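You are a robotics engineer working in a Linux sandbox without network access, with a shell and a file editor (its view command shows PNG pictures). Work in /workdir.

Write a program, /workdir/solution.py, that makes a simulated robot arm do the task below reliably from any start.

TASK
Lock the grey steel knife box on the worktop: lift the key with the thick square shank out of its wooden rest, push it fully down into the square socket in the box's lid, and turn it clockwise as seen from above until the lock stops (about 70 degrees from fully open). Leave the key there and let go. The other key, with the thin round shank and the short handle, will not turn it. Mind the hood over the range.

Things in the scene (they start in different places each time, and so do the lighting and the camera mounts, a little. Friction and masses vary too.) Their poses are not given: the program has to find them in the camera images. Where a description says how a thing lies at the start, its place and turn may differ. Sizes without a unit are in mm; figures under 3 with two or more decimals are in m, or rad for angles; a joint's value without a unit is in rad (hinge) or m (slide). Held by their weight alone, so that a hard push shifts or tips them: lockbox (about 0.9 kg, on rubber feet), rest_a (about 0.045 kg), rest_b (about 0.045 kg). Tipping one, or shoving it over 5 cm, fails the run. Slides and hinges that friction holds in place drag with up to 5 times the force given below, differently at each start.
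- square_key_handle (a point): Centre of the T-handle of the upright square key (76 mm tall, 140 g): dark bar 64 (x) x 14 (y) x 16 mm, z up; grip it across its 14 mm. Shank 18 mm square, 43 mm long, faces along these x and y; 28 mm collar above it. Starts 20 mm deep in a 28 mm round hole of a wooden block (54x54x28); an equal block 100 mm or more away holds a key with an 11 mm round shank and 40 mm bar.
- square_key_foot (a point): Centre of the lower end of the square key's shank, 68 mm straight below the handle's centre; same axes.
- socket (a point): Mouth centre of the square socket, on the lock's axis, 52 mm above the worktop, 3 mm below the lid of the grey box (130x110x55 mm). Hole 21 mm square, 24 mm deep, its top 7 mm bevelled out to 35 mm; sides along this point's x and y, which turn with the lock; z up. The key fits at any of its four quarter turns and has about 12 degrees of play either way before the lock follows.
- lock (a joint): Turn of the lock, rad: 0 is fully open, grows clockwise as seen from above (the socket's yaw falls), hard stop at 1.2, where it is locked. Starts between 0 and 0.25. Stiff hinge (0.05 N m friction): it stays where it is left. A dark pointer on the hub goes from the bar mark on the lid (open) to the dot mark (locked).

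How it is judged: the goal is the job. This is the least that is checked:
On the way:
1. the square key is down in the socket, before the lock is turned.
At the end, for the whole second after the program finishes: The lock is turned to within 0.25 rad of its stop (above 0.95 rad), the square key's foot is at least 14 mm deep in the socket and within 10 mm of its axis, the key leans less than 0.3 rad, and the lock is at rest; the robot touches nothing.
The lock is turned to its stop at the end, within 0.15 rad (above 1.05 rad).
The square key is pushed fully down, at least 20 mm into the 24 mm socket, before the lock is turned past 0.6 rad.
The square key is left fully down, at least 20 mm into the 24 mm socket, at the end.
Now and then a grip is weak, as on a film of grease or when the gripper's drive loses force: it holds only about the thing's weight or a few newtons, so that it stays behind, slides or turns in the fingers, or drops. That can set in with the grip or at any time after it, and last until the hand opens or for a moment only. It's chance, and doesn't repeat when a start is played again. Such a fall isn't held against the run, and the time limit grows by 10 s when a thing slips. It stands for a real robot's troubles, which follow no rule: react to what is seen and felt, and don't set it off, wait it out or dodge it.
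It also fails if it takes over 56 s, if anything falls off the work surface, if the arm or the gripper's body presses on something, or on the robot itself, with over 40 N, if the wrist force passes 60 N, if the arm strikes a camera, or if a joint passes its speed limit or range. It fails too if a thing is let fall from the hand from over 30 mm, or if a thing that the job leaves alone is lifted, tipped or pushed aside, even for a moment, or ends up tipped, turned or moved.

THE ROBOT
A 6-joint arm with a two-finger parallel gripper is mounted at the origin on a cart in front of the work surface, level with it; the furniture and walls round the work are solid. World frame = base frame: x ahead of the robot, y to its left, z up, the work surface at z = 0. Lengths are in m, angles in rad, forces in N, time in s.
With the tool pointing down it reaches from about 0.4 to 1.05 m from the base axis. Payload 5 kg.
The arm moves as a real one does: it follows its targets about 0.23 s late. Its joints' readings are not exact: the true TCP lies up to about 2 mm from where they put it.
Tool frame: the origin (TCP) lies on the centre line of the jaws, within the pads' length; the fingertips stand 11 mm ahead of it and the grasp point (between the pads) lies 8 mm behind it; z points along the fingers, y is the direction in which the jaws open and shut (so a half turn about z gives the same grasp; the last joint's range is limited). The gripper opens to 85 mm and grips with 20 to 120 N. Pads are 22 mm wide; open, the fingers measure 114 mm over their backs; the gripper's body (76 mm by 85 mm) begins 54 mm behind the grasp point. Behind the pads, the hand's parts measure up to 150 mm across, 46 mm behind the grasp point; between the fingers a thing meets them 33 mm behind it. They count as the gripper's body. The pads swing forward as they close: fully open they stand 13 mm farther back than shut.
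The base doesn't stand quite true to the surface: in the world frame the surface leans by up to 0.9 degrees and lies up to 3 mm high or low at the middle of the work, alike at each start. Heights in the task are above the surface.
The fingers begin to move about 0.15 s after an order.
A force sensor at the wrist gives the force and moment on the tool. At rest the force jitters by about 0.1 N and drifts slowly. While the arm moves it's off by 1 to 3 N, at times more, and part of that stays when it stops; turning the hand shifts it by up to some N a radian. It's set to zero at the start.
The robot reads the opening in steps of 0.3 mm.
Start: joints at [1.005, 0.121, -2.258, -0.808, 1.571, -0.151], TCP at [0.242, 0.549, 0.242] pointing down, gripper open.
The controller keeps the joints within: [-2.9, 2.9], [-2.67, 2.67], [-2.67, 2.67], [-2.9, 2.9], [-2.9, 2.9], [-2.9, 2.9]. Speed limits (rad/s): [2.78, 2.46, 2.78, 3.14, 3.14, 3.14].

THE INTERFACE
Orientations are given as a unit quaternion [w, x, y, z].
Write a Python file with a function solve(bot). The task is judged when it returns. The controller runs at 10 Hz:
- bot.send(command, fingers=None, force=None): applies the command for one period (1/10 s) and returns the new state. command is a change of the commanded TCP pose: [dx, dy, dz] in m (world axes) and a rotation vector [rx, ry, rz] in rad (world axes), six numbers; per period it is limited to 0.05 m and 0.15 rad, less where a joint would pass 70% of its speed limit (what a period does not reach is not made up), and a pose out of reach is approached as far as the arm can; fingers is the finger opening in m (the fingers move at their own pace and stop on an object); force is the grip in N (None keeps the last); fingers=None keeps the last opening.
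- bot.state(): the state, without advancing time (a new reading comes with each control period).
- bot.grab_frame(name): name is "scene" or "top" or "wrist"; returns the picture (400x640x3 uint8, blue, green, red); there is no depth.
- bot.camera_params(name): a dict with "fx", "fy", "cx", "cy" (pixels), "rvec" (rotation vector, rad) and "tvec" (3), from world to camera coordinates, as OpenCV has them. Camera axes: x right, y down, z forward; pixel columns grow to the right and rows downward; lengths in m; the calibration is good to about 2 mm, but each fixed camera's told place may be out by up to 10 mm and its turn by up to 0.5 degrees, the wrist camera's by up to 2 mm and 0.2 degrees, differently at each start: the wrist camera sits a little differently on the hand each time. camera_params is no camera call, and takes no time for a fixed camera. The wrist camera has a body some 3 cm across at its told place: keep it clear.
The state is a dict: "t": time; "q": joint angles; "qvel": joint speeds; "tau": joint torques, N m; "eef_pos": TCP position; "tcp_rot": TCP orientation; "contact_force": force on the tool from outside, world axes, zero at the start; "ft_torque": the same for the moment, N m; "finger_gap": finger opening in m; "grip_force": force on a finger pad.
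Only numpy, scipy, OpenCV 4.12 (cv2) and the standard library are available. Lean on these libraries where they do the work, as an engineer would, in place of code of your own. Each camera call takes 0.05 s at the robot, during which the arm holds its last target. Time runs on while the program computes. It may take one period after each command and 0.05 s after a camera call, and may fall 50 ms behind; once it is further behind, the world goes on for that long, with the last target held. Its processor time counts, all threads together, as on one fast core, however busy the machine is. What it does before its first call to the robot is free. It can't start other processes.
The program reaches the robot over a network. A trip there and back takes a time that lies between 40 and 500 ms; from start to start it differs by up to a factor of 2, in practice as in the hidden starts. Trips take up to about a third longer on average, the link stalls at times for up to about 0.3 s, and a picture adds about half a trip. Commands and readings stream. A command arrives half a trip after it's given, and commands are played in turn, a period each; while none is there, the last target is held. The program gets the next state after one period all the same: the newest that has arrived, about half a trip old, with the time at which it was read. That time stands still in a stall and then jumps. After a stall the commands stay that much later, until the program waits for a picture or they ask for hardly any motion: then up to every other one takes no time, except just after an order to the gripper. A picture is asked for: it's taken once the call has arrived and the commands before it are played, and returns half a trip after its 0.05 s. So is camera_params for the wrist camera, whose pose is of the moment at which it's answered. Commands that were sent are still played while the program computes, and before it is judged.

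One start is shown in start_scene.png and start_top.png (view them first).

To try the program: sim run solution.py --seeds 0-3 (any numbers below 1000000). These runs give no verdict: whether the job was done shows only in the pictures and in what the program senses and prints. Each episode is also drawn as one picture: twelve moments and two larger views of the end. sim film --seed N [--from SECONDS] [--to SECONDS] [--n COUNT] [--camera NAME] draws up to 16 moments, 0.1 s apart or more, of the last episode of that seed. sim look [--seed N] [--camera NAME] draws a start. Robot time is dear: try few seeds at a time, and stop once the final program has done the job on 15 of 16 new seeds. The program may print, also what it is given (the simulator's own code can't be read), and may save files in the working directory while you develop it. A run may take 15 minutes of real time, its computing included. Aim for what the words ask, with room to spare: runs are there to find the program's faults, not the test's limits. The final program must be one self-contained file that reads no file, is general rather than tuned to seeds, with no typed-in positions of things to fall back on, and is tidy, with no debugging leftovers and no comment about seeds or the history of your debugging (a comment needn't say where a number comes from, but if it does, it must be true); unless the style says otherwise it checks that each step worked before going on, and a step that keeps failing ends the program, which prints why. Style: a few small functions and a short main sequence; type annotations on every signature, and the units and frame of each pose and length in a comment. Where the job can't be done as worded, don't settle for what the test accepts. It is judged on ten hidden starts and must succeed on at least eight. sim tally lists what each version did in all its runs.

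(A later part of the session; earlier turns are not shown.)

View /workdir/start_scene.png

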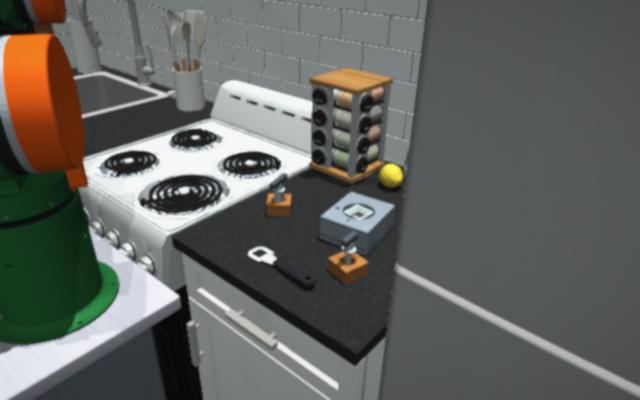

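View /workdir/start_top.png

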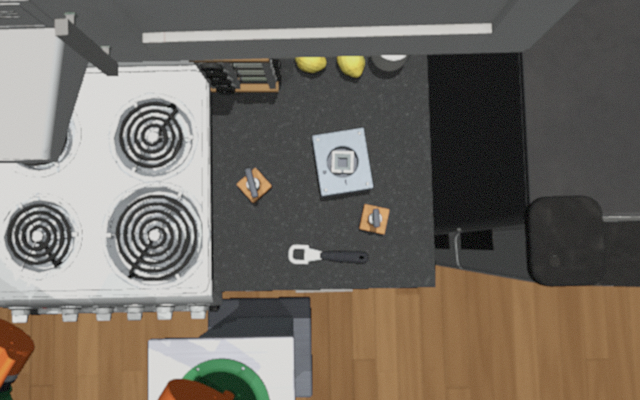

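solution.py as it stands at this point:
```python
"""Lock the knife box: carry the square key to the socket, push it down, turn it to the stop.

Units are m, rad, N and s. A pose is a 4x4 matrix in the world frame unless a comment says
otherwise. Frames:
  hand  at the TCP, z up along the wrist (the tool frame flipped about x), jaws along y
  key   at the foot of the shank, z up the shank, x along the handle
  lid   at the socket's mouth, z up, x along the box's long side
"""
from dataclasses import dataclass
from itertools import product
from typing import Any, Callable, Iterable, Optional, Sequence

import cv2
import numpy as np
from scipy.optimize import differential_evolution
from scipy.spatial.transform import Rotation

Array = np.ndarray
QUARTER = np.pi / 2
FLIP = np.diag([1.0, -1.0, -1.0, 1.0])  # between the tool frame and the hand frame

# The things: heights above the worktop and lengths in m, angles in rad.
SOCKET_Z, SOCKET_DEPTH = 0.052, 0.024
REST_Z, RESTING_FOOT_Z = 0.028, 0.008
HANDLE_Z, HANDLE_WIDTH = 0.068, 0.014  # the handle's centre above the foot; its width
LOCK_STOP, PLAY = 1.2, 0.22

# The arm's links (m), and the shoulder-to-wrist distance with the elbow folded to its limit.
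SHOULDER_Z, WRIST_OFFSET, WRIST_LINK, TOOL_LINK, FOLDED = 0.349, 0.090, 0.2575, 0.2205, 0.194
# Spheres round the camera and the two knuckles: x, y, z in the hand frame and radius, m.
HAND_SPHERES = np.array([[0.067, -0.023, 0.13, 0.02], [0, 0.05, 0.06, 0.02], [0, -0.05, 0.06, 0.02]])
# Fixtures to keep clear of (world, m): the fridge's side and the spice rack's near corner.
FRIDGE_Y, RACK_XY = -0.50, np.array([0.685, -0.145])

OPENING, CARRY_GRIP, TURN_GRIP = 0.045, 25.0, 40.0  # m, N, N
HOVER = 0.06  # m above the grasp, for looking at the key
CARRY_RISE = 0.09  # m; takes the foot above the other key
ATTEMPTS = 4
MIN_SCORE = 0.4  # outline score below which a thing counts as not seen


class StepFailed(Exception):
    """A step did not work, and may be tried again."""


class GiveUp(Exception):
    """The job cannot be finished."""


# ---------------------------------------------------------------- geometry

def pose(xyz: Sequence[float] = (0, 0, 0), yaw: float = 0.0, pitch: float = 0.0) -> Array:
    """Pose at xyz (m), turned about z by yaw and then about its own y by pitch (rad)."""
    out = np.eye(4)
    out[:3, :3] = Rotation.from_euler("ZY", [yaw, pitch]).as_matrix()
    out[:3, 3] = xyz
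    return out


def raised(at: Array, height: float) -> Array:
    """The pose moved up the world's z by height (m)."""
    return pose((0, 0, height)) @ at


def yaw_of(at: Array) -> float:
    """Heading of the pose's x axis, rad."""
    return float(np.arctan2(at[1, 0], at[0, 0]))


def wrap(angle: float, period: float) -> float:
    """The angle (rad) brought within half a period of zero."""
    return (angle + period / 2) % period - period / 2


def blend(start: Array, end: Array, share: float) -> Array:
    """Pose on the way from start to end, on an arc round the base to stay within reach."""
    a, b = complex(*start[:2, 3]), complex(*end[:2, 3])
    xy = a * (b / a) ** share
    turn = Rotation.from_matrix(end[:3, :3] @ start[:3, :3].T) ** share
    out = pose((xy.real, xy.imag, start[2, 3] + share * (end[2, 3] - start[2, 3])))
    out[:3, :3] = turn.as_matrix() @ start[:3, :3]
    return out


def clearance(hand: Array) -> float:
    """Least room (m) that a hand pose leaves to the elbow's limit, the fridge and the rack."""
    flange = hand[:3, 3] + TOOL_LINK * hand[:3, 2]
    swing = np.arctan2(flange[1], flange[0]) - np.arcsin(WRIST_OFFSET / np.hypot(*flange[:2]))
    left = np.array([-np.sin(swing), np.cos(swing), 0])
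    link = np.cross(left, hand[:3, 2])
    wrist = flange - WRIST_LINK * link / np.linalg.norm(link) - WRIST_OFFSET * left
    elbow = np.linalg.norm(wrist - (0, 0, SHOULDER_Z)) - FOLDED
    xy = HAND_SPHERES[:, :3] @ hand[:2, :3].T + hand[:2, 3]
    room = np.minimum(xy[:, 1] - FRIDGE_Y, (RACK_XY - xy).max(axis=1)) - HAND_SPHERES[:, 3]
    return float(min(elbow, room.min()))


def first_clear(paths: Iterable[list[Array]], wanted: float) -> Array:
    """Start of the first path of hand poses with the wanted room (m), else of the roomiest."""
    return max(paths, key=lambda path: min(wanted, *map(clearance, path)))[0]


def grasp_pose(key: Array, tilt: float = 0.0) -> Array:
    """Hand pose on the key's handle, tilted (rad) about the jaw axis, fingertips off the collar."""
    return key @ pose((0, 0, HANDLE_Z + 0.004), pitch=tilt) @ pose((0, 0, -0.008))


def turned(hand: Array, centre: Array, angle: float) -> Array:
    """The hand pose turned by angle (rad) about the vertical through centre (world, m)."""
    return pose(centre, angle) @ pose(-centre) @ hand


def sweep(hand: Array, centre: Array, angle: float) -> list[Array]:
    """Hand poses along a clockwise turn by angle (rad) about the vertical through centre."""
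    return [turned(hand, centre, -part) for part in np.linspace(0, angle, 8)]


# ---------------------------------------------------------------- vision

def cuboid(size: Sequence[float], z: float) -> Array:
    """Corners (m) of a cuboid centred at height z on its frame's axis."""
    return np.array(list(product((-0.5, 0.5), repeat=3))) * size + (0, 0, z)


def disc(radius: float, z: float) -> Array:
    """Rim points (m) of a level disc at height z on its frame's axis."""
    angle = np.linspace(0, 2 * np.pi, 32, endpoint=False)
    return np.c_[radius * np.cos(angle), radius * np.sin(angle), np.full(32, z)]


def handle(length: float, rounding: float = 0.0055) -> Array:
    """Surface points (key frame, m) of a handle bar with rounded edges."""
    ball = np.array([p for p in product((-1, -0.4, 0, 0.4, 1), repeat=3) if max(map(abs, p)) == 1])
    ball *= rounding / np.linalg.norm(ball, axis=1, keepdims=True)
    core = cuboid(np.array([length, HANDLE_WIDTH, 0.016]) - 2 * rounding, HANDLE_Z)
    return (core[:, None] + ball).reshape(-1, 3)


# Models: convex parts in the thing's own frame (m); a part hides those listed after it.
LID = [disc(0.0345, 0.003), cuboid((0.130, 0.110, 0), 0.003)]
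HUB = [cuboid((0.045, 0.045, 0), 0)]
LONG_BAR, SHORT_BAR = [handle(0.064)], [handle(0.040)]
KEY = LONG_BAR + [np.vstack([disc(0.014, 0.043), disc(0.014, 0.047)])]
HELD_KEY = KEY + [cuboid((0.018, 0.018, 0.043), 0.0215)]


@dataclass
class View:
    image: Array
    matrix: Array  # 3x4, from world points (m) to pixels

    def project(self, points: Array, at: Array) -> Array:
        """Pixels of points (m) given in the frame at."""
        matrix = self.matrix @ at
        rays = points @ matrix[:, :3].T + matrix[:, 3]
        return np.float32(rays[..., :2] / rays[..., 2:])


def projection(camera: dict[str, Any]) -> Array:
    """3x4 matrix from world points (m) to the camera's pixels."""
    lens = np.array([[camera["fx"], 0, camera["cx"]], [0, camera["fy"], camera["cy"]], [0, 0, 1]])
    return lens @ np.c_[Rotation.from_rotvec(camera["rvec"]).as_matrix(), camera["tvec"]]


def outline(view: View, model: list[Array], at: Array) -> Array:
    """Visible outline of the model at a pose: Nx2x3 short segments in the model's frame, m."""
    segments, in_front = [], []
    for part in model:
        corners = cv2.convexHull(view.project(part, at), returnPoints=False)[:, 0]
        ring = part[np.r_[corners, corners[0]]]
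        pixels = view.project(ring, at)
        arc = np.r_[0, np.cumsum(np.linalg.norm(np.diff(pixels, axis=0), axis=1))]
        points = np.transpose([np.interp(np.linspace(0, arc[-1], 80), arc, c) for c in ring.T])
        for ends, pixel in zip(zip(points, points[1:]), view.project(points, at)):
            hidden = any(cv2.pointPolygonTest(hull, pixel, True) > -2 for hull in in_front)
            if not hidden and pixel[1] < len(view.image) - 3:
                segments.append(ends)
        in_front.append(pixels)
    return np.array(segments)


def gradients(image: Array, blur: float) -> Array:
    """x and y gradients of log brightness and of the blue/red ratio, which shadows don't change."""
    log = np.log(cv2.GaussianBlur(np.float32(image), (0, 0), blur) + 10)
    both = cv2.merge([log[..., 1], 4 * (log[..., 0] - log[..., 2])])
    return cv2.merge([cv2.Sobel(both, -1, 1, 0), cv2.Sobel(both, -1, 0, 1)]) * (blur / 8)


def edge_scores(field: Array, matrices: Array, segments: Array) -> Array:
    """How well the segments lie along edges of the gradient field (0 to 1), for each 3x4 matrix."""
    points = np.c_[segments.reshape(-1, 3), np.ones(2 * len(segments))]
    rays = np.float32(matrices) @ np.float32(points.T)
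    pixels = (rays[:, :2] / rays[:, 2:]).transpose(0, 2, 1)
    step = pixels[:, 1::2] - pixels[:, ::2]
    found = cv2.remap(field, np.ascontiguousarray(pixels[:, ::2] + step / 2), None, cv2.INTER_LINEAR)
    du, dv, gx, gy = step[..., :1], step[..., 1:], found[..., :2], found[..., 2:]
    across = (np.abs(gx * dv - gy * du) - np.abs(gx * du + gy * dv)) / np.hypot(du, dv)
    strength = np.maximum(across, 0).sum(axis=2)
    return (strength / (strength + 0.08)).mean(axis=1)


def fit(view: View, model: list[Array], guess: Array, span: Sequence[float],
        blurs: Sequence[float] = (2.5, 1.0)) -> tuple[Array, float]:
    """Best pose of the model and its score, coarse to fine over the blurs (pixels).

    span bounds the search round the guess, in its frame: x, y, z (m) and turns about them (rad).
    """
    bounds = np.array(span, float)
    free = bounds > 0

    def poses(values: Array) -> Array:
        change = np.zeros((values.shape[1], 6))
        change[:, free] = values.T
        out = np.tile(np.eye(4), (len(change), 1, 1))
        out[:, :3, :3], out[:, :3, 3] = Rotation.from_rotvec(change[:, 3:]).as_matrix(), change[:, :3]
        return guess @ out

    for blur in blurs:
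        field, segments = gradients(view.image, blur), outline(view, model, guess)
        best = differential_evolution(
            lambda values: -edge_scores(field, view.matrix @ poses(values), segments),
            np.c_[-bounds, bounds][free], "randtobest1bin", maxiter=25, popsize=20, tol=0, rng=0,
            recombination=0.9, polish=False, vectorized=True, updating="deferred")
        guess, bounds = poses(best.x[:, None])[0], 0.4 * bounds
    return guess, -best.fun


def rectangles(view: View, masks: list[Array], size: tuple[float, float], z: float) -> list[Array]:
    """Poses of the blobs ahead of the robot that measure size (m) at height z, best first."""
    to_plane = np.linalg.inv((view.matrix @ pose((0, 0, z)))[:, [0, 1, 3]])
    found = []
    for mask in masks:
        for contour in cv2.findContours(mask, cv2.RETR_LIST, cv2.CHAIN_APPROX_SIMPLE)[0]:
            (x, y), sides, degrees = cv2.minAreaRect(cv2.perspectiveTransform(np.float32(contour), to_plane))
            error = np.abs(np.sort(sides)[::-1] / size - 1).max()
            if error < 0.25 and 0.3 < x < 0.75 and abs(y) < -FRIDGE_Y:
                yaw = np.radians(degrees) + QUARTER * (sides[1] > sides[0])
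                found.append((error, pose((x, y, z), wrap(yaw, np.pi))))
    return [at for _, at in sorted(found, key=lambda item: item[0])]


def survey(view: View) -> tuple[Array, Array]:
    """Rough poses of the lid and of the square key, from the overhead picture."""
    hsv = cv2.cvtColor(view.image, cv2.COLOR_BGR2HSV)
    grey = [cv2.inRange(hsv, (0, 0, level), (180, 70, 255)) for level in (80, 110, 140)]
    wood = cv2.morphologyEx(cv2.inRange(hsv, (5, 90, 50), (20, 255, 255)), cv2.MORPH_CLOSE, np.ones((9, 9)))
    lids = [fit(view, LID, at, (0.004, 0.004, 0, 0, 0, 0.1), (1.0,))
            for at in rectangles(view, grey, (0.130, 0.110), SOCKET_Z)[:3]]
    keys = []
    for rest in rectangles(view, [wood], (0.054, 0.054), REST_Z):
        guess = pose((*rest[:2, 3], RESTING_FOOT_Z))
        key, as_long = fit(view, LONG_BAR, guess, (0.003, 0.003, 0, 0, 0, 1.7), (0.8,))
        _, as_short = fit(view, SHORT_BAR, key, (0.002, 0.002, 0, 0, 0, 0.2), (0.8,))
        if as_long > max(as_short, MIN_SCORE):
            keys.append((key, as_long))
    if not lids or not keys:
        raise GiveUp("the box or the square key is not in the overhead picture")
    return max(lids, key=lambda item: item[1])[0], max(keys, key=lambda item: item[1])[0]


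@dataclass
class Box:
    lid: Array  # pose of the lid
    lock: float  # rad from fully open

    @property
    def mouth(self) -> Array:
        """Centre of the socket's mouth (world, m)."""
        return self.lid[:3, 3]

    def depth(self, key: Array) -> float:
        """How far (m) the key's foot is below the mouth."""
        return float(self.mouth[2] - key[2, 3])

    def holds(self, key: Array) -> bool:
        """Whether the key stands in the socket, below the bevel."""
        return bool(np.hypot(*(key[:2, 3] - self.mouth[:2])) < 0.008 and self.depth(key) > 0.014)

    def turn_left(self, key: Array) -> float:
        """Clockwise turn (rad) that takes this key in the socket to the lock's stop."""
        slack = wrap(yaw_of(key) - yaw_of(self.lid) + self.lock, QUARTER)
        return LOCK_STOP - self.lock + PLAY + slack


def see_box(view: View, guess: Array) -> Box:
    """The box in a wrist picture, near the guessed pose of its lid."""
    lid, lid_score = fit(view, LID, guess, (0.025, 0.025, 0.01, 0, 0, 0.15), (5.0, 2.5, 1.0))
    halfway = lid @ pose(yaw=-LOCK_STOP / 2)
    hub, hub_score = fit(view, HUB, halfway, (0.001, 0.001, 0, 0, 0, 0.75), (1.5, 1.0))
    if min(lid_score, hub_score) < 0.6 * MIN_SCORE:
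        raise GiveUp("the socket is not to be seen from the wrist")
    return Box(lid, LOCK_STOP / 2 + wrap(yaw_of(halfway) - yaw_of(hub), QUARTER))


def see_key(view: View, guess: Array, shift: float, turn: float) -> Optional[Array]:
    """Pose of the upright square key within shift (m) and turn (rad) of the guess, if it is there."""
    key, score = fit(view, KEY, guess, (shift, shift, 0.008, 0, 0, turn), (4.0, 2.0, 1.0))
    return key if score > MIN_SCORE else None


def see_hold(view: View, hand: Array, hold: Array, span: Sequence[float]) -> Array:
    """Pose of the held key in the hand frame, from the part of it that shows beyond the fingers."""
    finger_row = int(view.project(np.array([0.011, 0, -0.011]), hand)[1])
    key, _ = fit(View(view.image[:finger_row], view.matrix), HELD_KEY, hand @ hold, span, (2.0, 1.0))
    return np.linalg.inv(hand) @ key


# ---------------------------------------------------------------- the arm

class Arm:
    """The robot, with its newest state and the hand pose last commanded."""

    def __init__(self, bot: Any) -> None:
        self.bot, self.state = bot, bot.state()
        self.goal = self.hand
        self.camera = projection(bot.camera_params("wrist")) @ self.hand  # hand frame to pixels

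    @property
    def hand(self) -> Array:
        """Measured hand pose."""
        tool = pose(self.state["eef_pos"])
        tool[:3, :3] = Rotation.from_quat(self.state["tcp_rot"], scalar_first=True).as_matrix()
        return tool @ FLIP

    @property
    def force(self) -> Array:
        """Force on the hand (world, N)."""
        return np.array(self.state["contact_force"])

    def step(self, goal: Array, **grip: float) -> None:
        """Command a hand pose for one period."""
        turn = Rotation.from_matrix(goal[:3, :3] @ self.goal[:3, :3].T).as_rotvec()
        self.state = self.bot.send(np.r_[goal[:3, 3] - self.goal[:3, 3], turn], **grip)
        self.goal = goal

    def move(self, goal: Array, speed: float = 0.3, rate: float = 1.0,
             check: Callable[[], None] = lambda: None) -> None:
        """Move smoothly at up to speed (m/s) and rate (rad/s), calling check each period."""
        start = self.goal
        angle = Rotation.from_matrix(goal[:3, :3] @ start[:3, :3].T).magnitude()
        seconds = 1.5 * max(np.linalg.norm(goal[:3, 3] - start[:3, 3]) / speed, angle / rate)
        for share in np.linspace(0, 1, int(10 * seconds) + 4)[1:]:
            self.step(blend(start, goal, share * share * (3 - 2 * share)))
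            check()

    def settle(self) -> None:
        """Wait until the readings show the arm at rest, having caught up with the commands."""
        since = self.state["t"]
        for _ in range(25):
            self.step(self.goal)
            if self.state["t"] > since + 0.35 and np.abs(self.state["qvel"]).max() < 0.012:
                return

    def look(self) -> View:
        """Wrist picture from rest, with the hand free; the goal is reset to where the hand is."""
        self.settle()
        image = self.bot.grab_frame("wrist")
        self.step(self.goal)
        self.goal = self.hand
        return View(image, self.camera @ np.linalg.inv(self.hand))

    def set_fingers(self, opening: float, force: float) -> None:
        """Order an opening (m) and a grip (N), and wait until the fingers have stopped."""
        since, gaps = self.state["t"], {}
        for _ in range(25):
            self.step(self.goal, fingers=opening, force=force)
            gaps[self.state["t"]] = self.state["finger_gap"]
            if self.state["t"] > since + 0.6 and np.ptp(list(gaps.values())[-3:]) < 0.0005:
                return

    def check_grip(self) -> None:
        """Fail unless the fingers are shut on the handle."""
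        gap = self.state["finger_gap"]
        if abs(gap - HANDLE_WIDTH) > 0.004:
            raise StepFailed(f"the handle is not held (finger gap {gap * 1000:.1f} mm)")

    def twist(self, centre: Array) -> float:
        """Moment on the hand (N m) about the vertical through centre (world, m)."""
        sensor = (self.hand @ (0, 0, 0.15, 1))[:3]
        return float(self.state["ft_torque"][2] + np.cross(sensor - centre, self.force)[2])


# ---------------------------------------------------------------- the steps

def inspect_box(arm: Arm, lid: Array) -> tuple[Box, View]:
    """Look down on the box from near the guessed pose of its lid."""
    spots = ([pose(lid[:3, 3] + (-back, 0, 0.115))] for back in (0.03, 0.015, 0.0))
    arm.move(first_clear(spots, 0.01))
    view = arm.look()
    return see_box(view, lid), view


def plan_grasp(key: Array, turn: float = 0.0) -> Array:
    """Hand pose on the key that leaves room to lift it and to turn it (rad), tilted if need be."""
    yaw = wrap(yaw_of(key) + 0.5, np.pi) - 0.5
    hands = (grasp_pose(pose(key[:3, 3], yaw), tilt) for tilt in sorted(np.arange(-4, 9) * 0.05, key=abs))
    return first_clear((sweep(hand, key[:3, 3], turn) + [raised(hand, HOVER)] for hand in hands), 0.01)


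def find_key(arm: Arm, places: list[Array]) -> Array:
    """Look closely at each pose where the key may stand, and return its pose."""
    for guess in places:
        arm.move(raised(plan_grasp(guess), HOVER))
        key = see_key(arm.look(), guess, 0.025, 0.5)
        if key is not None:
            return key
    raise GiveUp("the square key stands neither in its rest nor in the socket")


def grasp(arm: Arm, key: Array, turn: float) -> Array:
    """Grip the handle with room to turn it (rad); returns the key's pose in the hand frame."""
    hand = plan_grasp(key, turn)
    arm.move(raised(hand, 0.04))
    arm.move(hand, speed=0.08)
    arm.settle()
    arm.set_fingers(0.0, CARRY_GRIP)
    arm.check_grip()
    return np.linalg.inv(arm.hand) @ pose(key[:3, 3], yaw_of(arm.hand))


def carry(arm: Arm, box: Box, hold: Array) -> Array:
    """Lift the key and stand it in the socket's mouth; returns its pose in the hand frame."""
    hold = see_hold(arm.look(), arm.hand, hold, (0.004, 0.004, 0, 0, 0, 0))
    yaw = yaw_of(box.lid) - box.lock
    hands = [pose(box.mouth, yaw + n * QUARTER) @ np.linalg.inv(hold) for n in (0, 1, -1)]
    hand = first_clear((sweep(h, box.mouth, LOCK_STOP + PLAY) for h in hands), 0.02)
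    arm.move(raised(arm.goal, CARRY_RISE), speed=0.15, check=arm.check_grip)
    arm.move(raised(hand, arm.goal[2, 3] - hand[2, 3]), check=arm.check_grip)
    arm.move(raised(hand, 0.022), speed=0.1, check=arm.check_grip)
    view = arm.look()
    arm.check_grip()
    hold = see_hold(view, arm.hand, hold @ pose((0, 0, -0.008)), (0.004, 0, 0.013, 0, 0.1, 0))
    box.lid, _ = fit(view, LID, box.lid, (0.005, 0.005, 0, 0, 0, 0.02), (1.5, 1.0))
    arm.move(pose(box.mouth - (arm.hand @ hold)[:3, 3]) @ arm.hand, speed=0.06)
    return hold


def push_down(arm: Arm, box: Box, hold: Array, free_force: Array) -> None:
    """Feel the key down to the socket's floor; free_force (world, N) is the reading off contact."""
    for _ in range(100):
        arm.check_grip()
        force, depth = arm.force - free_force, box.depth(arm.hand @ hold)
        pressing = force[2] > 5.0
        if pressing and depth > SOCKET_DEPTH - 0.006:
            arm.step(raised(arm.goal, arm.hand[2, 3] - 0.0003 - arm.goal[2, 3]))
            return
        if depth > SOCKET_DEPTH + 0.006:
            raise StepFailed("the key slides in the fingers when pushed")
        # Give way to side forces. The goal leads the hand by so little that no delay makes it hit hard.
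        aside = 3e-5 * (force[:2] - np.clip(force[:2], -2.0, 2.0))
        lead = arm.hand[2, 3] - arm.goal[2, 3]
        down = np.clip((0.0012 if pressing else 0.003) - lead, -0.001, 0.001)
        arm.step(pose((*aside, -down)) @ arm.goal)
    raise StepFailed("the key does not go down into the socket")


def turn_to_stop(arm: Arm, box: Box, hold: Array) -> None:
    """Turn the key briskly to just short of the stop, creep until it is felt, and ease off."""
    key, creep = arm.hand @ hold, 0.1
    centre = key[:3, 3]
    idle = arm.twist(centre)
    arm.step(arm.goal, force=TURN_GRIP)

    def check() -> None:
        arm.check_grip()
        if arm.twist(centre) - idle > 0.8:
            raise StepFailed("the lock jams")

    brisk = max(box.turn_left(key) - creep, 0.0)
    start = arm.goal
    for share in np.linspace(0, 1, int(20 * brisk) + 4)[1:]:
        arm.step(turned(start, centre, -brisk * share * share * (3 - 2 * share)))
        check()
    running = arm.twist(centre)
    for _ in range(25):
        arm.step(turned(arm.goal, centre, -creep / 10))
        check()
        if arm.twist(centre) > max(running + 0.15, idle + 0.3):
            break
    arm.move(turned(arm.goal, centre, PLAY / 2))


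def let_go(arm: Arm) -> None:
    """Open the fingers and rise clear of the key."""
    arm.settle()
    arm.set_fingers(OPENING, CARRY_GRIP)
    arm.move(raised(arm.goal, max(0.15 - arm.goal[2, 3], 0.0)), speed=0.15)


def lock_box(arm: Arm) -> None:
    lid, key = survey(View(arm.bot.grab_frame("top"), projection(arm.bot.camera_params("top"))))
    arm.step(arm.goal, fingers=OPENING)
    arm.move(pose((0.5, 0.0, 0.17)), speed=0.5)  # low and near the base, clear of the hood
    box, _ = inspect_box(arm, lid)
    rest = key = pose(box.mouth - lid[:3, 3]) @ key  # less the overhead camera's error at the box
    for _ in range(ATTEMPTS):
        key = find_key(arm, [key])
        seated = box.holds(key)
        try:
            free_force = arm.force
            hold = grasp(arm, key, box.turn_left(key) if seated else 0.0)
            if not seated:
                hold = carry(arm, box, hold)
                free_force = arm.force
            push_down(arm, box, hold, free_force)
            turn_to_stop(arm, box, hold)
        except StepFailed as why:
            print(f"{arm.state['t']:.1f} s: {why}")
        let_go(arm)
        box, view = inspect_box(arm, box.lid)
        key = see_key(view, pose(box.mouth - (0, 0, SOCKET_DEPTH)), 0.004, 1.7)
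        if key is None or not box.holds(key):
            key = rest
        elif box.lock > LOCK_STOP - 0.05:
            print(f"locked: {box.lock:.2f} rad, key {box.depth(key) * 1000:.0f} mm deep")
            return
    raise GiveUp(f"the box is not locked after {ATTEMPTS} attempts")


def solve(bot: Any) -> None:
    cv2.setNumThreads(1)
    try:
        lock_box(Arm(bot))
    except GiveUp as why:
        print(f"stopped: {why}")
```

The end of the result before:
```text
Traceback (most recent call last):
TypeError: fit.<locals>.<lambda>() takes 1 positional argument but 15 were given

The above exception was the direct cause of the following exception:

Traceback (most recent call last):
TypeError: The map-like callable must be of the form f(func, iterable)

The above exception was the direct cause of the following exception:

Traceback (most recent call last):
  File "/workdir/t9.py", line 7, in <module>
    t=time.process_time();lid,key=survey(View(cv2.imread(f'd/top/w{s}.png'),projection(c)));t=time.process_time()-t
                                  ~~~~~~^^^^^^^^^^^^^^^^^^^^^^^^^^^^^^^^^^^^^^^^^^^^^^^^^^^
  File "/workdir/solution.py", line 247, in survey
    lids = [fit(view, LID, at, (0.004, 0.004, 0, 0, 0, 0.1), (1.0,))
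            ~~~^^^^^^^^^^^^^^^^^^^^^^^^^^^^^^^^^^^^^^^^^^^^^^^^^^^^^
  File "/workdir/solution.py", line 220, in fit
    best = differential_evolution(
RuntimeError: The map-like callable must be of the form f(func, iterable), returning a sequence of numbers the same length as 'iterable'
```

```bash
cd /workdir; python - <<'E'
s=open('solution.py').read()
s=s.replace('''[free], "randtobest1bin", maxiter=25, popsize=20, tol=0, rng=0,
            recombination''','''[free], strategy="randtobest1bin", maxiter=25, popsize=20, tol=0,
            rng=0, recombination''')
open('solution.py','w').write(s)
E
OMP_NUM_THREADS=1 python t9.py
```

```text
1 0.26 [ 0.4783 -0.1565] -0.54 tilt 0.0 [0.051  0.0455 0.0437 0.0456] [0.0204 0.0084 0.052 ]
2 0.25 [ 0.5165 -0.1374] 0.49 tilt 0.0 [0.0786 0.0769 0.0753 0.077 ] [0.0715 0.092  0.0865]
3 0.25 [ 0.4233 -0.0948] -0.64 tilt 0.2 [0.018  0.0182 0.0226 0.0309] [0.0644 0.0251 0.0652]
4 0.24 [ 0.4346 -0.1377] 0.68 tilt 0.15 [0.0193 0.015  0.015  0.0193] [0.0854 0.0582 0.0925]
5 0.24 [ 0.4971 -0.4026] -0.03 tilt 0.0 [0.0274 0.0274 0.0274 0.0274] [0.0647 0.0647 0.0647]
6 0.24 [ 0.4503 -0.4211] -0.33 tilt 0.0 [0.0116 0.0116 0.0116 0.0116] [0.106  0.0914 0.106 ]
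7 0.22 [ 0.4237 -0.0445] 0.99 tilt 0.4 [0.0157 0.0134 0.0154 0.0217] [ 0.0216 -0.0144  0.0708]
8 0.21 [ 0.4662 -0.3502] -0.21 tilt 0.0 [0.081 0.081 0.081 0.081] [0.0752 0.0752 0.0752]
9 0.21 [ 0.5311 -0.2605] 0.23 tilt 0.0 [0.1024 0.1024 0.1024 0.1024] [0.0647 0.0647 0.0647]
10 0.21 [ 0.5005 -0.0505] -0.16 tilt 0.0 [0.0508 0.0453 0.0435 0.0454] [0.0939 0.0753 0.113 ]
11 0.21 [ 0.5079 -0.3782] -0.34 tilt 0.0 [0.0547 0.0547 0.0547 0.0547] [0.0546 0.0338 0.0582]
12 0.2 [ 0.4731 -0.0313] -0.11 tilt 0.0 [0.0224 0.0161 0.014  0.0163] [0.0587 0.0587 0.0587]
13 0.22 [ 0.5551 -0.224 ] -0.29 tilt 0.0 [0.0956 0.0956 0.0956 0.0956] [0.0266 0.0154 0.0377]
14 0.23 [ 0.4912 -0.2136] 0.29 tilt 0.0 [0.0829 0.0781 0.0765 0.0782] [0.0658 0.0884 0.0672]
15 0.24 [ 0.4961 -0.3847] -0.08 tilt 0.0 [0.0455 0.0455 0.0455 0.0455] [0.0746 0.058  0.0821]
16 0.24 [ 0.4506 -0.1028] 0.05 tilt 0.05 [0.0181 0.0133 0.0128 0.0167] [0.0632 0.0895 0.0722]
17 0.26 [ 0.4883 -0.3625] -0.06 tilt 0.0 [0.0676 0.0676 0.0676 0.0676] [0.0387 0.0264 0.0479]
18 0.26 [ 0.468  -0.3154] 0.27 tilt 0.0 [0.1115 0.1071 0.1057 0.1072] [0.0667 0.0516 0.075 ]
19 0.25 [ 0.4086 -0.2114] 0.01 tilt 0.1 [0.0235 0.02   0.0207 0.0255] [ 0.0078 -0.0105  0.0335]
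20 0.22 [ 0.4454 -0.3636] 0.4 tilt 0.0 [0.0704 0.0704 0.0704 0.0704] [0.0699 0.0699 0.0699]
21 0.23 [ 0.422  -0.2453] -0.33 tilt 0.0 [0.0361 0.0302 0.0283 0.0303] [0.0834 0.0751 0.0814]
22 0.22 [ 0.4925 -0.2928] 0.28 tilt 0.0 [0.1201 0.1158 0.1144 0.1159] [0.0608 0.0608 0.0608]
23 0.21 [ 0.5093 -0.2011] -0.05 tilt 0.0 [0.09   0.09   0.0886 0.09  ] [0.0878 0.0791 0.0851]
24 0.22 [ 0.4825 -0.0668] -0.85 tilt 0.0 [0.0351 0.0292 0.0273 0.0293] [0.055  0.0419 0.0868]
25 0.22 [ 0.4402 -0.1318] -0.01 tilt 0.05 [0.0154 0.0106 0.0101 0.014 ] [0.1007 0.0827 0.1212]
26 0.23 [ 0.4627 -0.3872] -0.19 tilt 0.0 [0.0438 0.0438 0.0438 0.0438] [0.0844 0.0813 0.0996]
27 0.22 [ 0.4399 -0.2083] 0.23 tilt 0.0 [0.0347 0.0288 0.0268 0.0289] [0.0787 0.0668 0.0778]
28 0.22 [ 0.4809 -0.1292] -0.28 tilt 0.0 [0.0457 0.0401 0.0382 0.0402] [0.063  0.0556 0.0595]
29 0.21 [ 0.5189 -0.1279] 0.5 tilt 0.0 [0.0763 0.0763 0.0753 0.0763] [0.1141 0.0962 0.1206]
30 0.21 [ 0.4071 -0.3185] -0.31 tilt 0.0 [0.0644 0.0592 0.0575 0.0593] [0.0937 0.0805 0.1225]
31 0.21 [ 0.46  -0.238] -0.37 tilt 0.0 [0.0655 0.0603 0.0586 0.0604] [0.0369 0.0575 0.0434]
32 0.23 [ 0.3488 -0.4142] -0.51 tilt 0.0 [0.0129 0.0129 0.0129 0.0129] [0.0851 0.0699 0.1027]
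33 0.22 [ 0.4869 -0.194 ] 0.09 tilt 0.0 [0.0716 0.0665 0.0649 0.0667] [0.0697 0.0907 0.081 ]
34 0.2 [ 0.4447 -0.3233] 0.45 tilt 0.0 [0.097  0.0924 0.0908 0.0925] [0.0608 0.0568 0.0776]
35 0.21 [ 0.5197 -0.2479] -0.2 tilt 0.0 [0.1189 0.1186 0.1172 0.1187] [0.056 0.056 0.056]
36 0.2 [ 0.4862 -0.2097] -0.07 tilt 0.0 [0.0769 0.0719 0.0702 0.072 ] [0.0705 0.0573 0.0699]
37 0.2 [ 0.4935 -0.2562] -0.65 tilt 0.0 [0.1032 0.0987 0.0972 0.0988] [0.0418 0.0386 0.0594]
38 0.2 [ 0.4493 -0.3094] -0.15 tilt 0.0 [0.0927 0.0881 0.0865 0.0882] [0.0633 0.0591 0.0799]
39 0.21 [ 0.4991 -0.2524] 0.13 tilt 0.0 [0.1017 0.1017 0.1005 0.1017] [0.0445 0.0343 0.0563]
40 0.2 [ 0.4152 -0.3446] -0.6 tilt 0.0 [0.0786 0.0786 0.0786 0.0786] [0.057  0.0493 0.0537]
41 0.22 [ 0.3706 -0.4204] 0.62 tilt 0.0 [0.0188 0.0188 0.0188 0.0188] [0.0733 0.0716 0.0828]
42 0.21 [ 0.5224 -0.1831] 0.1 tilt 0.0 [0.0736 0.0736 0.0736 0.0736] [0.0919 0.0743 0.0926]
43 0.21 [ 0.4314 -0.2509] -0.57 tilt 0.0 [0.0469 0.0413 0.0394 0.0414] [0.0534 0.0756 0.055 ]
44 0.2 [ 0.4729 -0.0683] 0.16 tilt 0.0 [0.026  0.0198 0.0178 0.0199] [0.0927 0.1    0.0935]
45 0.22 [ 0.4061 -0.3497] 0.03 tilt 0.0 [0.0803 0.0784 0.0768 0.0785] [0.0837 0.0819 0.0838]
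46 0.21 [ 0.426  -0.0843] -0.54 tilt 0.2 [0.0195 0.0198 0.0242 0.0326] [0.0858 0.0545 0.0983]
47 0.21 [ 0.5319 -0.05  ] 0.42 tilt 0.0 [0.0626 0.0626 0.0626 0.0626] [0.0665 0.0488 0.0786]
48 0.21 [ 0.5209 -0.397 ] -0.03 tilt 0.0 [0.033 0.033 0.033 0.033] [0.0524 0.0491 0.0699]
   score 0.78 0.11
[ 0.4769 -0.1554  0.0049] -0.5388766136872232
[ 0.0004 -0.0001 -0.0634]
   score 0.65 0.03
[ 0.0007  0.0008 -0.0634]
   score 0.74 0.04
lift [ 0.0005  0.0008 -0.0619] 0.0155943845277937
   score 0.43 0.04
over [ 0.0003  0.0008 -0.065 ] -0.025873499189188687
   score 0.59 0.04
down [-0.0042  0.0008 -0.061 ] 0.09134379201804892
   score 0.43 0.04
turned [ 0.0054  0.0008 -0.0615] -0.040833335306101975
   score 0.61 0.13
   score 0.45 0.05
[ 0.6184 -0.225   0.0484] 1.2021461782607017 0.26523476155672393
   score 0.44 0.07
[ 0.6184 -0.2251  0.0484]
   score 0.35 0.11
Traceback (most recent call last):
  File "/workdir/t9.py", line 27, in <module>
    k=see_key(d['end2'],pose(b.mouth-(0,0,.024)),.004,1.7);print(k[:3,3],yaw_of(k),b.depth(k))
                                                                 ~^^^^^^
TypeError: 'NoneType' object is not subscriptable
```

```bash
cd /workdir; cat > dv.py <<'E'
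import solution as S, numpy as np, cv2, pickle, time
from solution import *
np.set_printoptions(suppress=True,precision=4,linewidth=170)
def tile(v,model,at,z=.05,txt='',k=3,h=200):
    im=cv2.resize(v.image,None,fx=k,fy=k,interpolation=cv2.INTER_CUBIC)
    for m in v.project(outline(v,model,at).mean(1),at): cv2.circle(im,tuple(np.int32((m+.5)*k)),1,(0,255,0),-1)
    c=v.project(np.array([0,0,z]),at)*k
    t=cv2.getRectSubPix(im,(2*h,2*h),(float(c[0]),float(c[1])));cv2.putText(t,txt,(3,15),0,.5,(0,255,255));return t
def sheet(T,n=5,f='d/m.png'):
    T=T+[T[0]*0]*(-len(T)%n);cv2.imwrite(f,np.vstack([np.hstack(T[i:i+n]) for i in range(0,len(T),n)]))
E
cat > t9.py <<'E'
from dv import *
l,p=pickle.load(open('d/ex1.pkl','rb'));l2,p2=pickle.load(open('d/ex2.pkl','rb'))
d={x[0]:View(x[1],projection(x[2])) for x in p2+p}
T=[]
for M in (KEY,LONG_BAR):
  for n,g,sh,tn in [('end2',pose((.6184,-.225,.0244)),.004,1.7),('end',pose((.6184,-.225,.0244)),.004,1.7),('box',pose((.6184,-.225,.0244)),.004,1.7),('other',pose((.424,-.313,.004),.2),.025,.5),('lift',pose((.55,-.3,.004)),.025,.5)]:
    k,s=fit(d[n],M,g,(sh,sh,.008,0,0,tn),(4,2,1));print(n,k[:3,3],yaw_of(k),s);T.append(tile(d[n],M,k,txt=f'{n} {s:.2f}'))
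sheet(T)
E
OMP_NUM_THREADS=1 python t9.py
```

View /workdir/d/m.png

```text
end2 [ 0.6165 -0.2225  0.0172] -1.0305779970918754 0.39082610607147217
end [ 0.6206 -0.223   0.0232] -1.019761293897171 0.5143781304359436
box [ 0.6128 -0.2198  0.0169] -1.3627330223896605 0.1881389319896698
other [ 0.4269 -0.3109  0.0111] 0.3464741372699972 0.4524438977241516
lift [ 0.5429 -0.2616 -0.0064] -0.4347898529214553 0.11922869831323624
end2 [ 0.6202 -0.2262  0.0298] -1.035156733726193 0.5022185444831848
end [ 0.6204 -0.2242  0.0272] -1.0223445593592215 0.5893701910972595
box [ 0.6133 -0.2235  0.0157] -1.3773681436632783 0.21749091148376465
other [ 0.4305 -0.3283 -0.0035] -0.05091316116845238 0.4453001320362091
lift [ 0.5202 -0.2687 -0.0012] 0.15930100548710305 0.11390230804681778
```

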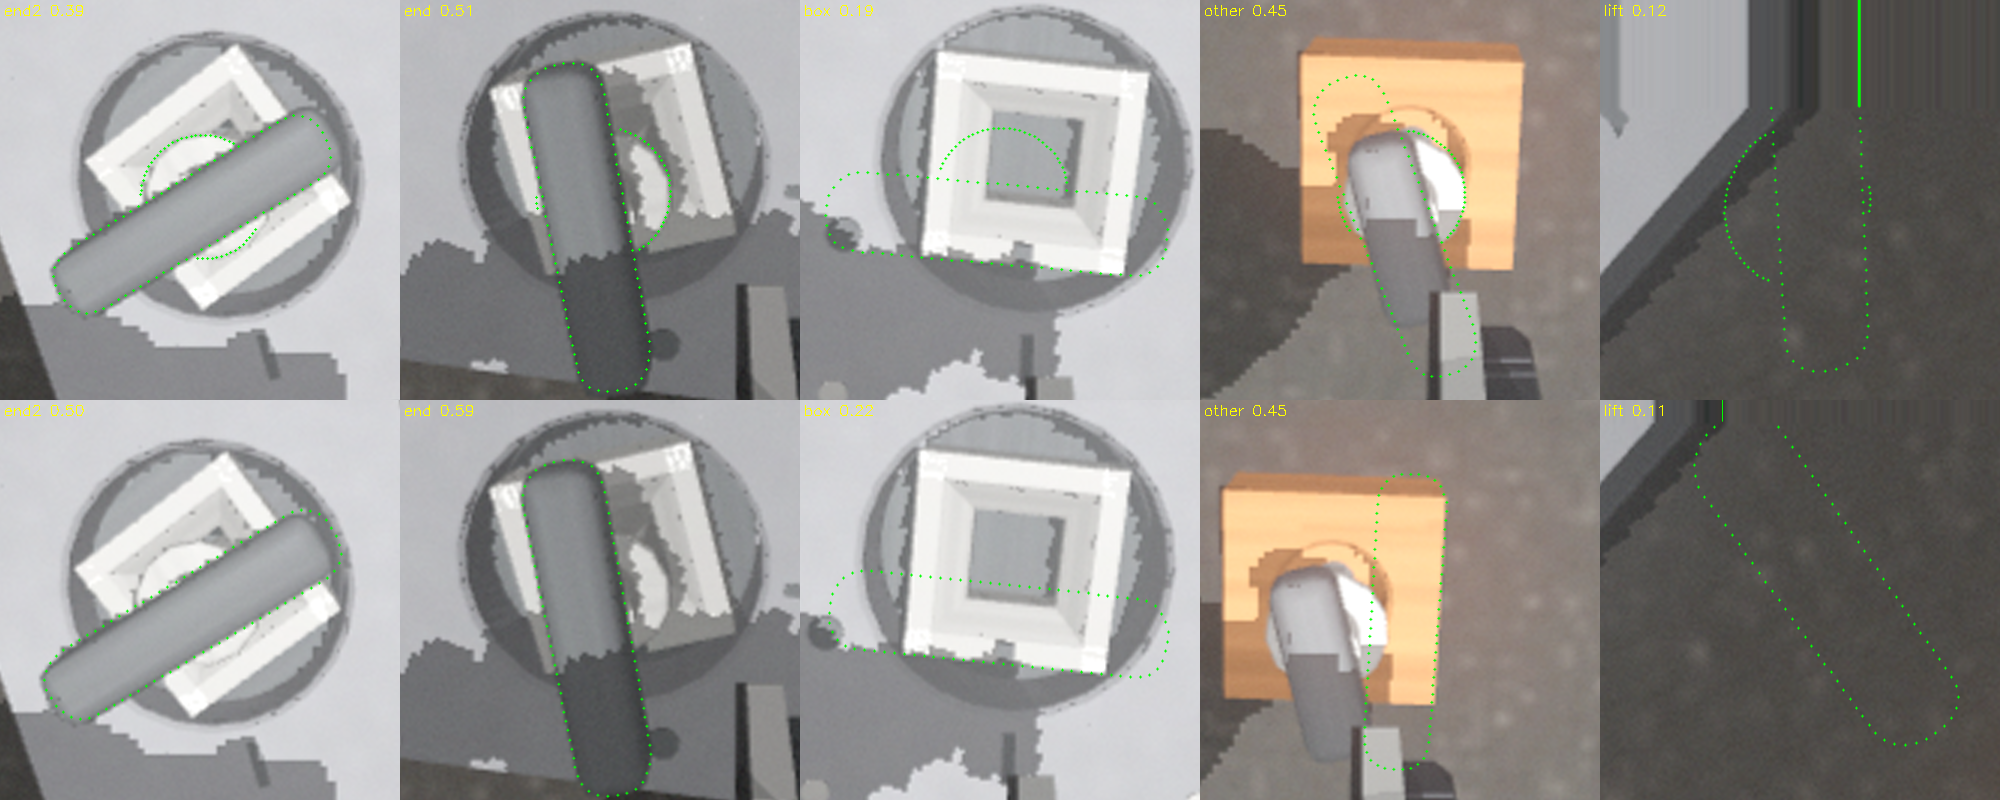

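```bash
cd /workdir; python - <<'E'
s=open('solution.py').read()
a=s.index('def see_key(');b=s.index('# ---------------------------------------------------------------- the arm')
s=s[:a]+'''def see_key_in_rest(view: View, guess: Array) -> Optional[Array]:
    """Pose of the square key standing near the guess, if it is there."""
    key, score = fit(view, KEY, guess, (0.02, 0.02, 0.008, 0, 0, 0.5), (4.0, 2.0, 1.0))
    return key if score > 0.52 else None


def see_key_in_socket(view: View, box: Box) -> Optional[Array]:
    """Pose of the square key standing in the socket or on its bevel, if it is there."""
    fits = [fit(view, LONG_BAR, pose(box.mouth - (0, 0, depth)), (0.004, 0.004, 0.003, 0, 0, 1.7), (3.0, 1.5, 1.0))
            for depth in (SOCKET_DEPTH, 0.005)]
    key, score = max(fits, key=lambda item: item[1])
    return key if score > 0.33 else None


def see_hold(view: View, hand: Array, hold: Array, span: Sequence[float], gain: float) -> Array:
    """Pose of the held key in the hand frame, from the part of it that shows beyond the fingers.

    The expected pose, hold, stands unless one within the span scores more by the gain.
    """
    finger_row = int(view.project(np.array([0.011, 0, -0.011]), hand)[1])
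    beyond = View(view.image[:finger_row], view.matrix)
    _, as_expected = fit(beyond, HELD_KEY, hand @ hold, (0.0005, 0.0005, 0, 0, 0, 0), (1.0,))
    key, score = fit(beyond, HELD_KEY, hand @ hold, span, (2.0, 1.0))
    return np.linalg.inv(hand) @ key if score > as_expected + gain else hold


'''+s[b:]
s=s.replace("(0.004, 0.004, 0, 0, 0, 0))\n    yaw","(0.004, 0.004, 0, 0, 0, 0), 0.0)\n    yaw")
s=s.replace("hold @ pose((0, 0, -0.008)), (0.004, 0, 0.013, 0, 0.1, 0))","hold, (0.003, 0, 0.02, 0, 0.1, 0), 0.06)")
a=s.index('def find_key(');b=s.index('def grasp(arm')
s=s[:a]+'''def inspect_rest(arm: Arm, guess: Array) -> Array:
    """Look closely at the key in its rest, near the guessed pose, and return its pose."""
    arm.move(raised(plan_grasp(guess), HOVER))
    key = see_key_in_rest(arm.look(), guess)
    if key is None:
        raise GiveUp("the square key stands neither in its rest nor in the socket")
    return key


'''+s[b:]
a=s.index('    rest = key = pose(box');b=s.index('    raise GiveUp(f"the box is not locked')
s=s[:a]+'''    rest = pose(box.mouth - lid[:3, 3]) @ key  # less the overhead camera's error at the box
    key = None
    for _ in range(ATTEMPTS):
        if key is None:
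            rest = key = inspect_rest(arm, rest)
        seated = box.holds(key)
        try:
            free_force = arm.force
            hold = grasp(arm, key, box.turn_left(key) if seated else 0.0)
            if not seated:
                hold = carry(arm, box, hold)
                free_force = arm.force
            push_down(arm, box, hold, free_force)
            turn_to_stop(arm, box, hold)
        except StepFailed as why:
            print(f"{arm.state['t']:.1f} s: {why}")
        let_go(arm)
        box, view = inspect_box(arm, box.lid)
        key = see_key_in_socket(view, box)
        if key is not None and box.holds(key) and box.lock > LOCK_STOP - 0.05:
            print(f"locked: the lock stands at {box.lock:.2f} rad with the key in it")
            return
'''+s[b:]
s=s.replace("MIN_SCORE = 0.4  # outline score below which a thing counts as not seen\n","").replace("0.6 * MIN_SCORE","0.25").replace("MIN_SCORE","0.4")
open('solution.py','w').write(s)
E
cat > harness.txt <<'E'

import pickle as _pk, time as _tm, functools as _ft
_LOG=[];_FITS=[];_ST=['']
_fit=fit
def fit(view,model,guess,span,blurs=(2.5,1.0)):
    r=_fit(view,model,guess,span,blurs);_FITS.append((_ST[0],view.image,view.matrix,model,guess,span,r));return r
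def _wrap(name):
    f=globals()[name]
    def g(arm,*a,**k):
        _ST[0]=name;n=len(_LOG);r=f(arm,*a,**k);msg=''
        if name=='inspect_box': msg=f'{r[0].mouth.round(4)} yaw {yaw_of(r[0].lid):.3f} lock {r[0].lock:.3f}'
        if name=='inspect_rest': msg=f'{r[:3,3].round(4)} yaw {yaw_of(r):.2f}'
        if name in('grasp','carry'): msg=f'{(r[:3,3]*1e3).round(1)} tilt {r[0,2]:.3f} yaw {yaw_of(arm.hand):.2f}'
        if name=='push_down': msg=f'depth {a[0].depth(arm.hand@a[1])*1e3:.1f} F {(arm.force-a[2]).round(1)}'
        if name=='turn_to_stop':
            tw=np.array([x[3] for x in _LOG[n:]]);msg=f'twist med {np.median(tw):.2f} max {tw.max():.2f} Fmax {np.abs([x[1]["contact_force"] for x in _LOG[n:]]).max(0).round(0)}'
        if name in('push_down','turn_to_stop'):pass
        print(f"{arm.state['t']:.1f} {name} {msg}");return r
    globals()[name]=g
for _n in('inspect_box','inspect_rest','grasp','carry','push_down','turn_to_stop'):_wrap(_n)
_step=Arm.step
def _s(self,goal,**k):
    _step(self,goal,**k);_LOG.append((_ST[0],self.state,goal,self.twist((self.hand@(0,0,.008,1))[:3])))
Arm.step=_s
_solve=solve
def solve(bot):
    try:_solve(bot)
    finally:
        print('scores',' '.join(f'{x[6][1]:.2f}' for x in _FITS if x[0]))
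        _pk.dump((_LOG,_FITS),open(f'd/run_{int(_tm.time()*100)}.pkl','wb'))
E
cat > show.py <<'E'
from dv import *
import sys,glob
T=[]
for f in sorted(glob.glob('d/run_*'))[-int(sys.argv[1]):]:
    L,F=pickle.load(open(f,'rb'));row=[]
    for st,im,M,model,g,span,(r,s) in F:
        if not st or span[0]==.0005: continue
        row.append(cv2.resize(tile(View(im,M),model,r,z=.05*(len(model[0])>40),txt=f'{st} {s:.2f}',k=2,h=130),(220,220),interpolation=cv2.INTER_AREA))
    T+=row+[row[0]*0]*(-len(row)%10)
sheet(T,10)
E
cat solution.py harness.txt > dev.py; sim run dev.py --seeds 2,3,7,32; python show.py 4
```

View /workdir/d/m.png

```text
seed 2: ran (30.81 s, 0.69 s of it while the program computed)
  peaks (forces smoothed over 0.04 s; joint_speed as a share of its limit): {'wrist_N': 36.26, 'joint_speed': 0.3}
  printed:
    5.3 inspect_box [ 0.4801 -0.342   0.0497] yaw -0.253 lock 0.127
    7.4 inspect_rest [ 0.5139 -0.14    0.0019] yaw 0.44
    10.0 grasp [ -0.3  -0.8 -63.7] tilt -0.000 yaw 0.44
    15.5 carry [ -1.1  -0.8 -61.3] tilt 0.028 yaw -0.38
    18.6 push_down depth 22.5 F [-4.4  4.2 25.9]
    23.4 turn_to_stop twist med 0.19 max 0.52 Fmax [12. 13. 35.]
    29.2 inspect_box [ 0.4807 -0.3418  0.0501] yaw -0.248 lock 1.209
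    locked: the lock stands at 1.21 rad with the key in it
    scores 0.66 0.69 0.79 0.63 0.62 0.47 0.56 0.53 0.65 0.54 0.64 0.52
seed 3: ran (29.97 s, 0.77 s of it while the program computed)
  peaks (forces smoothed over 0.04 s; joint_speed as a share of its limit): {'wrist_N': 34.69, 'joint_speed': 0.3}
  printed:
    5.2 inspect_box [ 0.6179 -0.282   0.0497] yaw 0.046 lock 0.242
    7.7 inspect_rest [ 0.4233 -0.097   0.0058] yaw -0.63
    10.2 grasp [ 14.4   0.  -62.6] tilt -0.198 yaw -0.63
    15.6 carry [ 14.6  -0.5 -64.8] tilt -0.184 yaw -0.20
    18.6 push_down depth 22.5 F [-3.3  2.4 22.4]
    23.2 turn_to_stop twist med 0.16 max 0.45 Fmax [11.  4. 35.]
    28.4 inspect_box [ 0.6186 -0.2817  0.0501] yaw 0.039 lock 1.199
    locked: the lock stands at 1.20 rad with the key in it
    scores 0.55 0.55 0.74 0.51 0.52 0.17 0.41 0.38 0.55 0.44 0.62 0.50
seed 7: ran (36.34 s, 0.73 s of it while the program computed)
  peaks (forces smoothed over 0.04 s; joint_speed as a share of its limit): {'wrist_N': 31.18, 'joint_speed': 0.3}
  printed:
    4.9 inspect_box [ 0.5957 -0.2027  0.048 ] yaw -0.163 lock 0.047
    7.5 inspect_rest [ 0.4243 -0.0424  0.0048] yaw 0.97
    10.0 grasp [ 24.6  -0.1 -59.7] tilt -0.343 yaw 0.97
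    18.8 carry [ 22.2  -0.2 -59.2] tilt -0.292 yaw -1.78
    21.7 push_down depth 20.3 F [-3.1  1.2 21.4]
    26.8 turn_to_stop twist med 0.03 max 0.35 Fmax [ 8.  8. 31.]
    34.7 inspect_box [ 0.5954 -0.201   0.0486] yaw -0.171 lock 1.203
    locked: the lock stands at 1.20 rad with the key in it
    scores 0.64 0.65 0.72 0.47 0.48 0.38 0.46 0.47 0.63 0.51 0.65 0.54
seed 32: ran (29.86 s, 0.65 s of it while the program computed)
  peaks (forces smoothed over 0.04 s; joint_speed as a share of its limit): {'wrist_N': 37.56, 'joint_speed': 0.3}
  printed:
    4.9 inspect_box [ 0.5301 -0.2586  0.0501] yaw -0.114 lock 0.224
    7.2 inspect_rest [ 0.3472 -0.4132  0.0083] yaw -0.54
    9.7 grasp [ -0.    0.2 -64.1] tilt 0.000 yaw -0.55
    15.1 carry [  0.2   0.  -64.1] tilt 0.000 yaw -0.34
    17.7 push_down depth 19.8 F [-3.4  2.5 24.9]
    22.5 turn_to_stop twist med 0.16 max 0.55 Fmax [14.  8. 36.]
    28.2 inspect_box [ 0.5303 -0.2582  0.0503] yaw -0.112 lock 1.203
    locked: the lock stands at 1.20 rad with the key in it
    scores 0.69 0.66 0.77 0.65 0.65 0.44 0.50 0.53 0.66 0.54 0.64 0.54
seed 2 drawn, picture: /workdir/pics/film_7_2.png
seed 3 drawn, picture: /workdir/pics/film_7_3.png
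seed 7 drawn, picture: /workdir/pics/film_7_7.png
seed 32 drawn, picture: /workdir/pics/film_7_32.png
4 run
```

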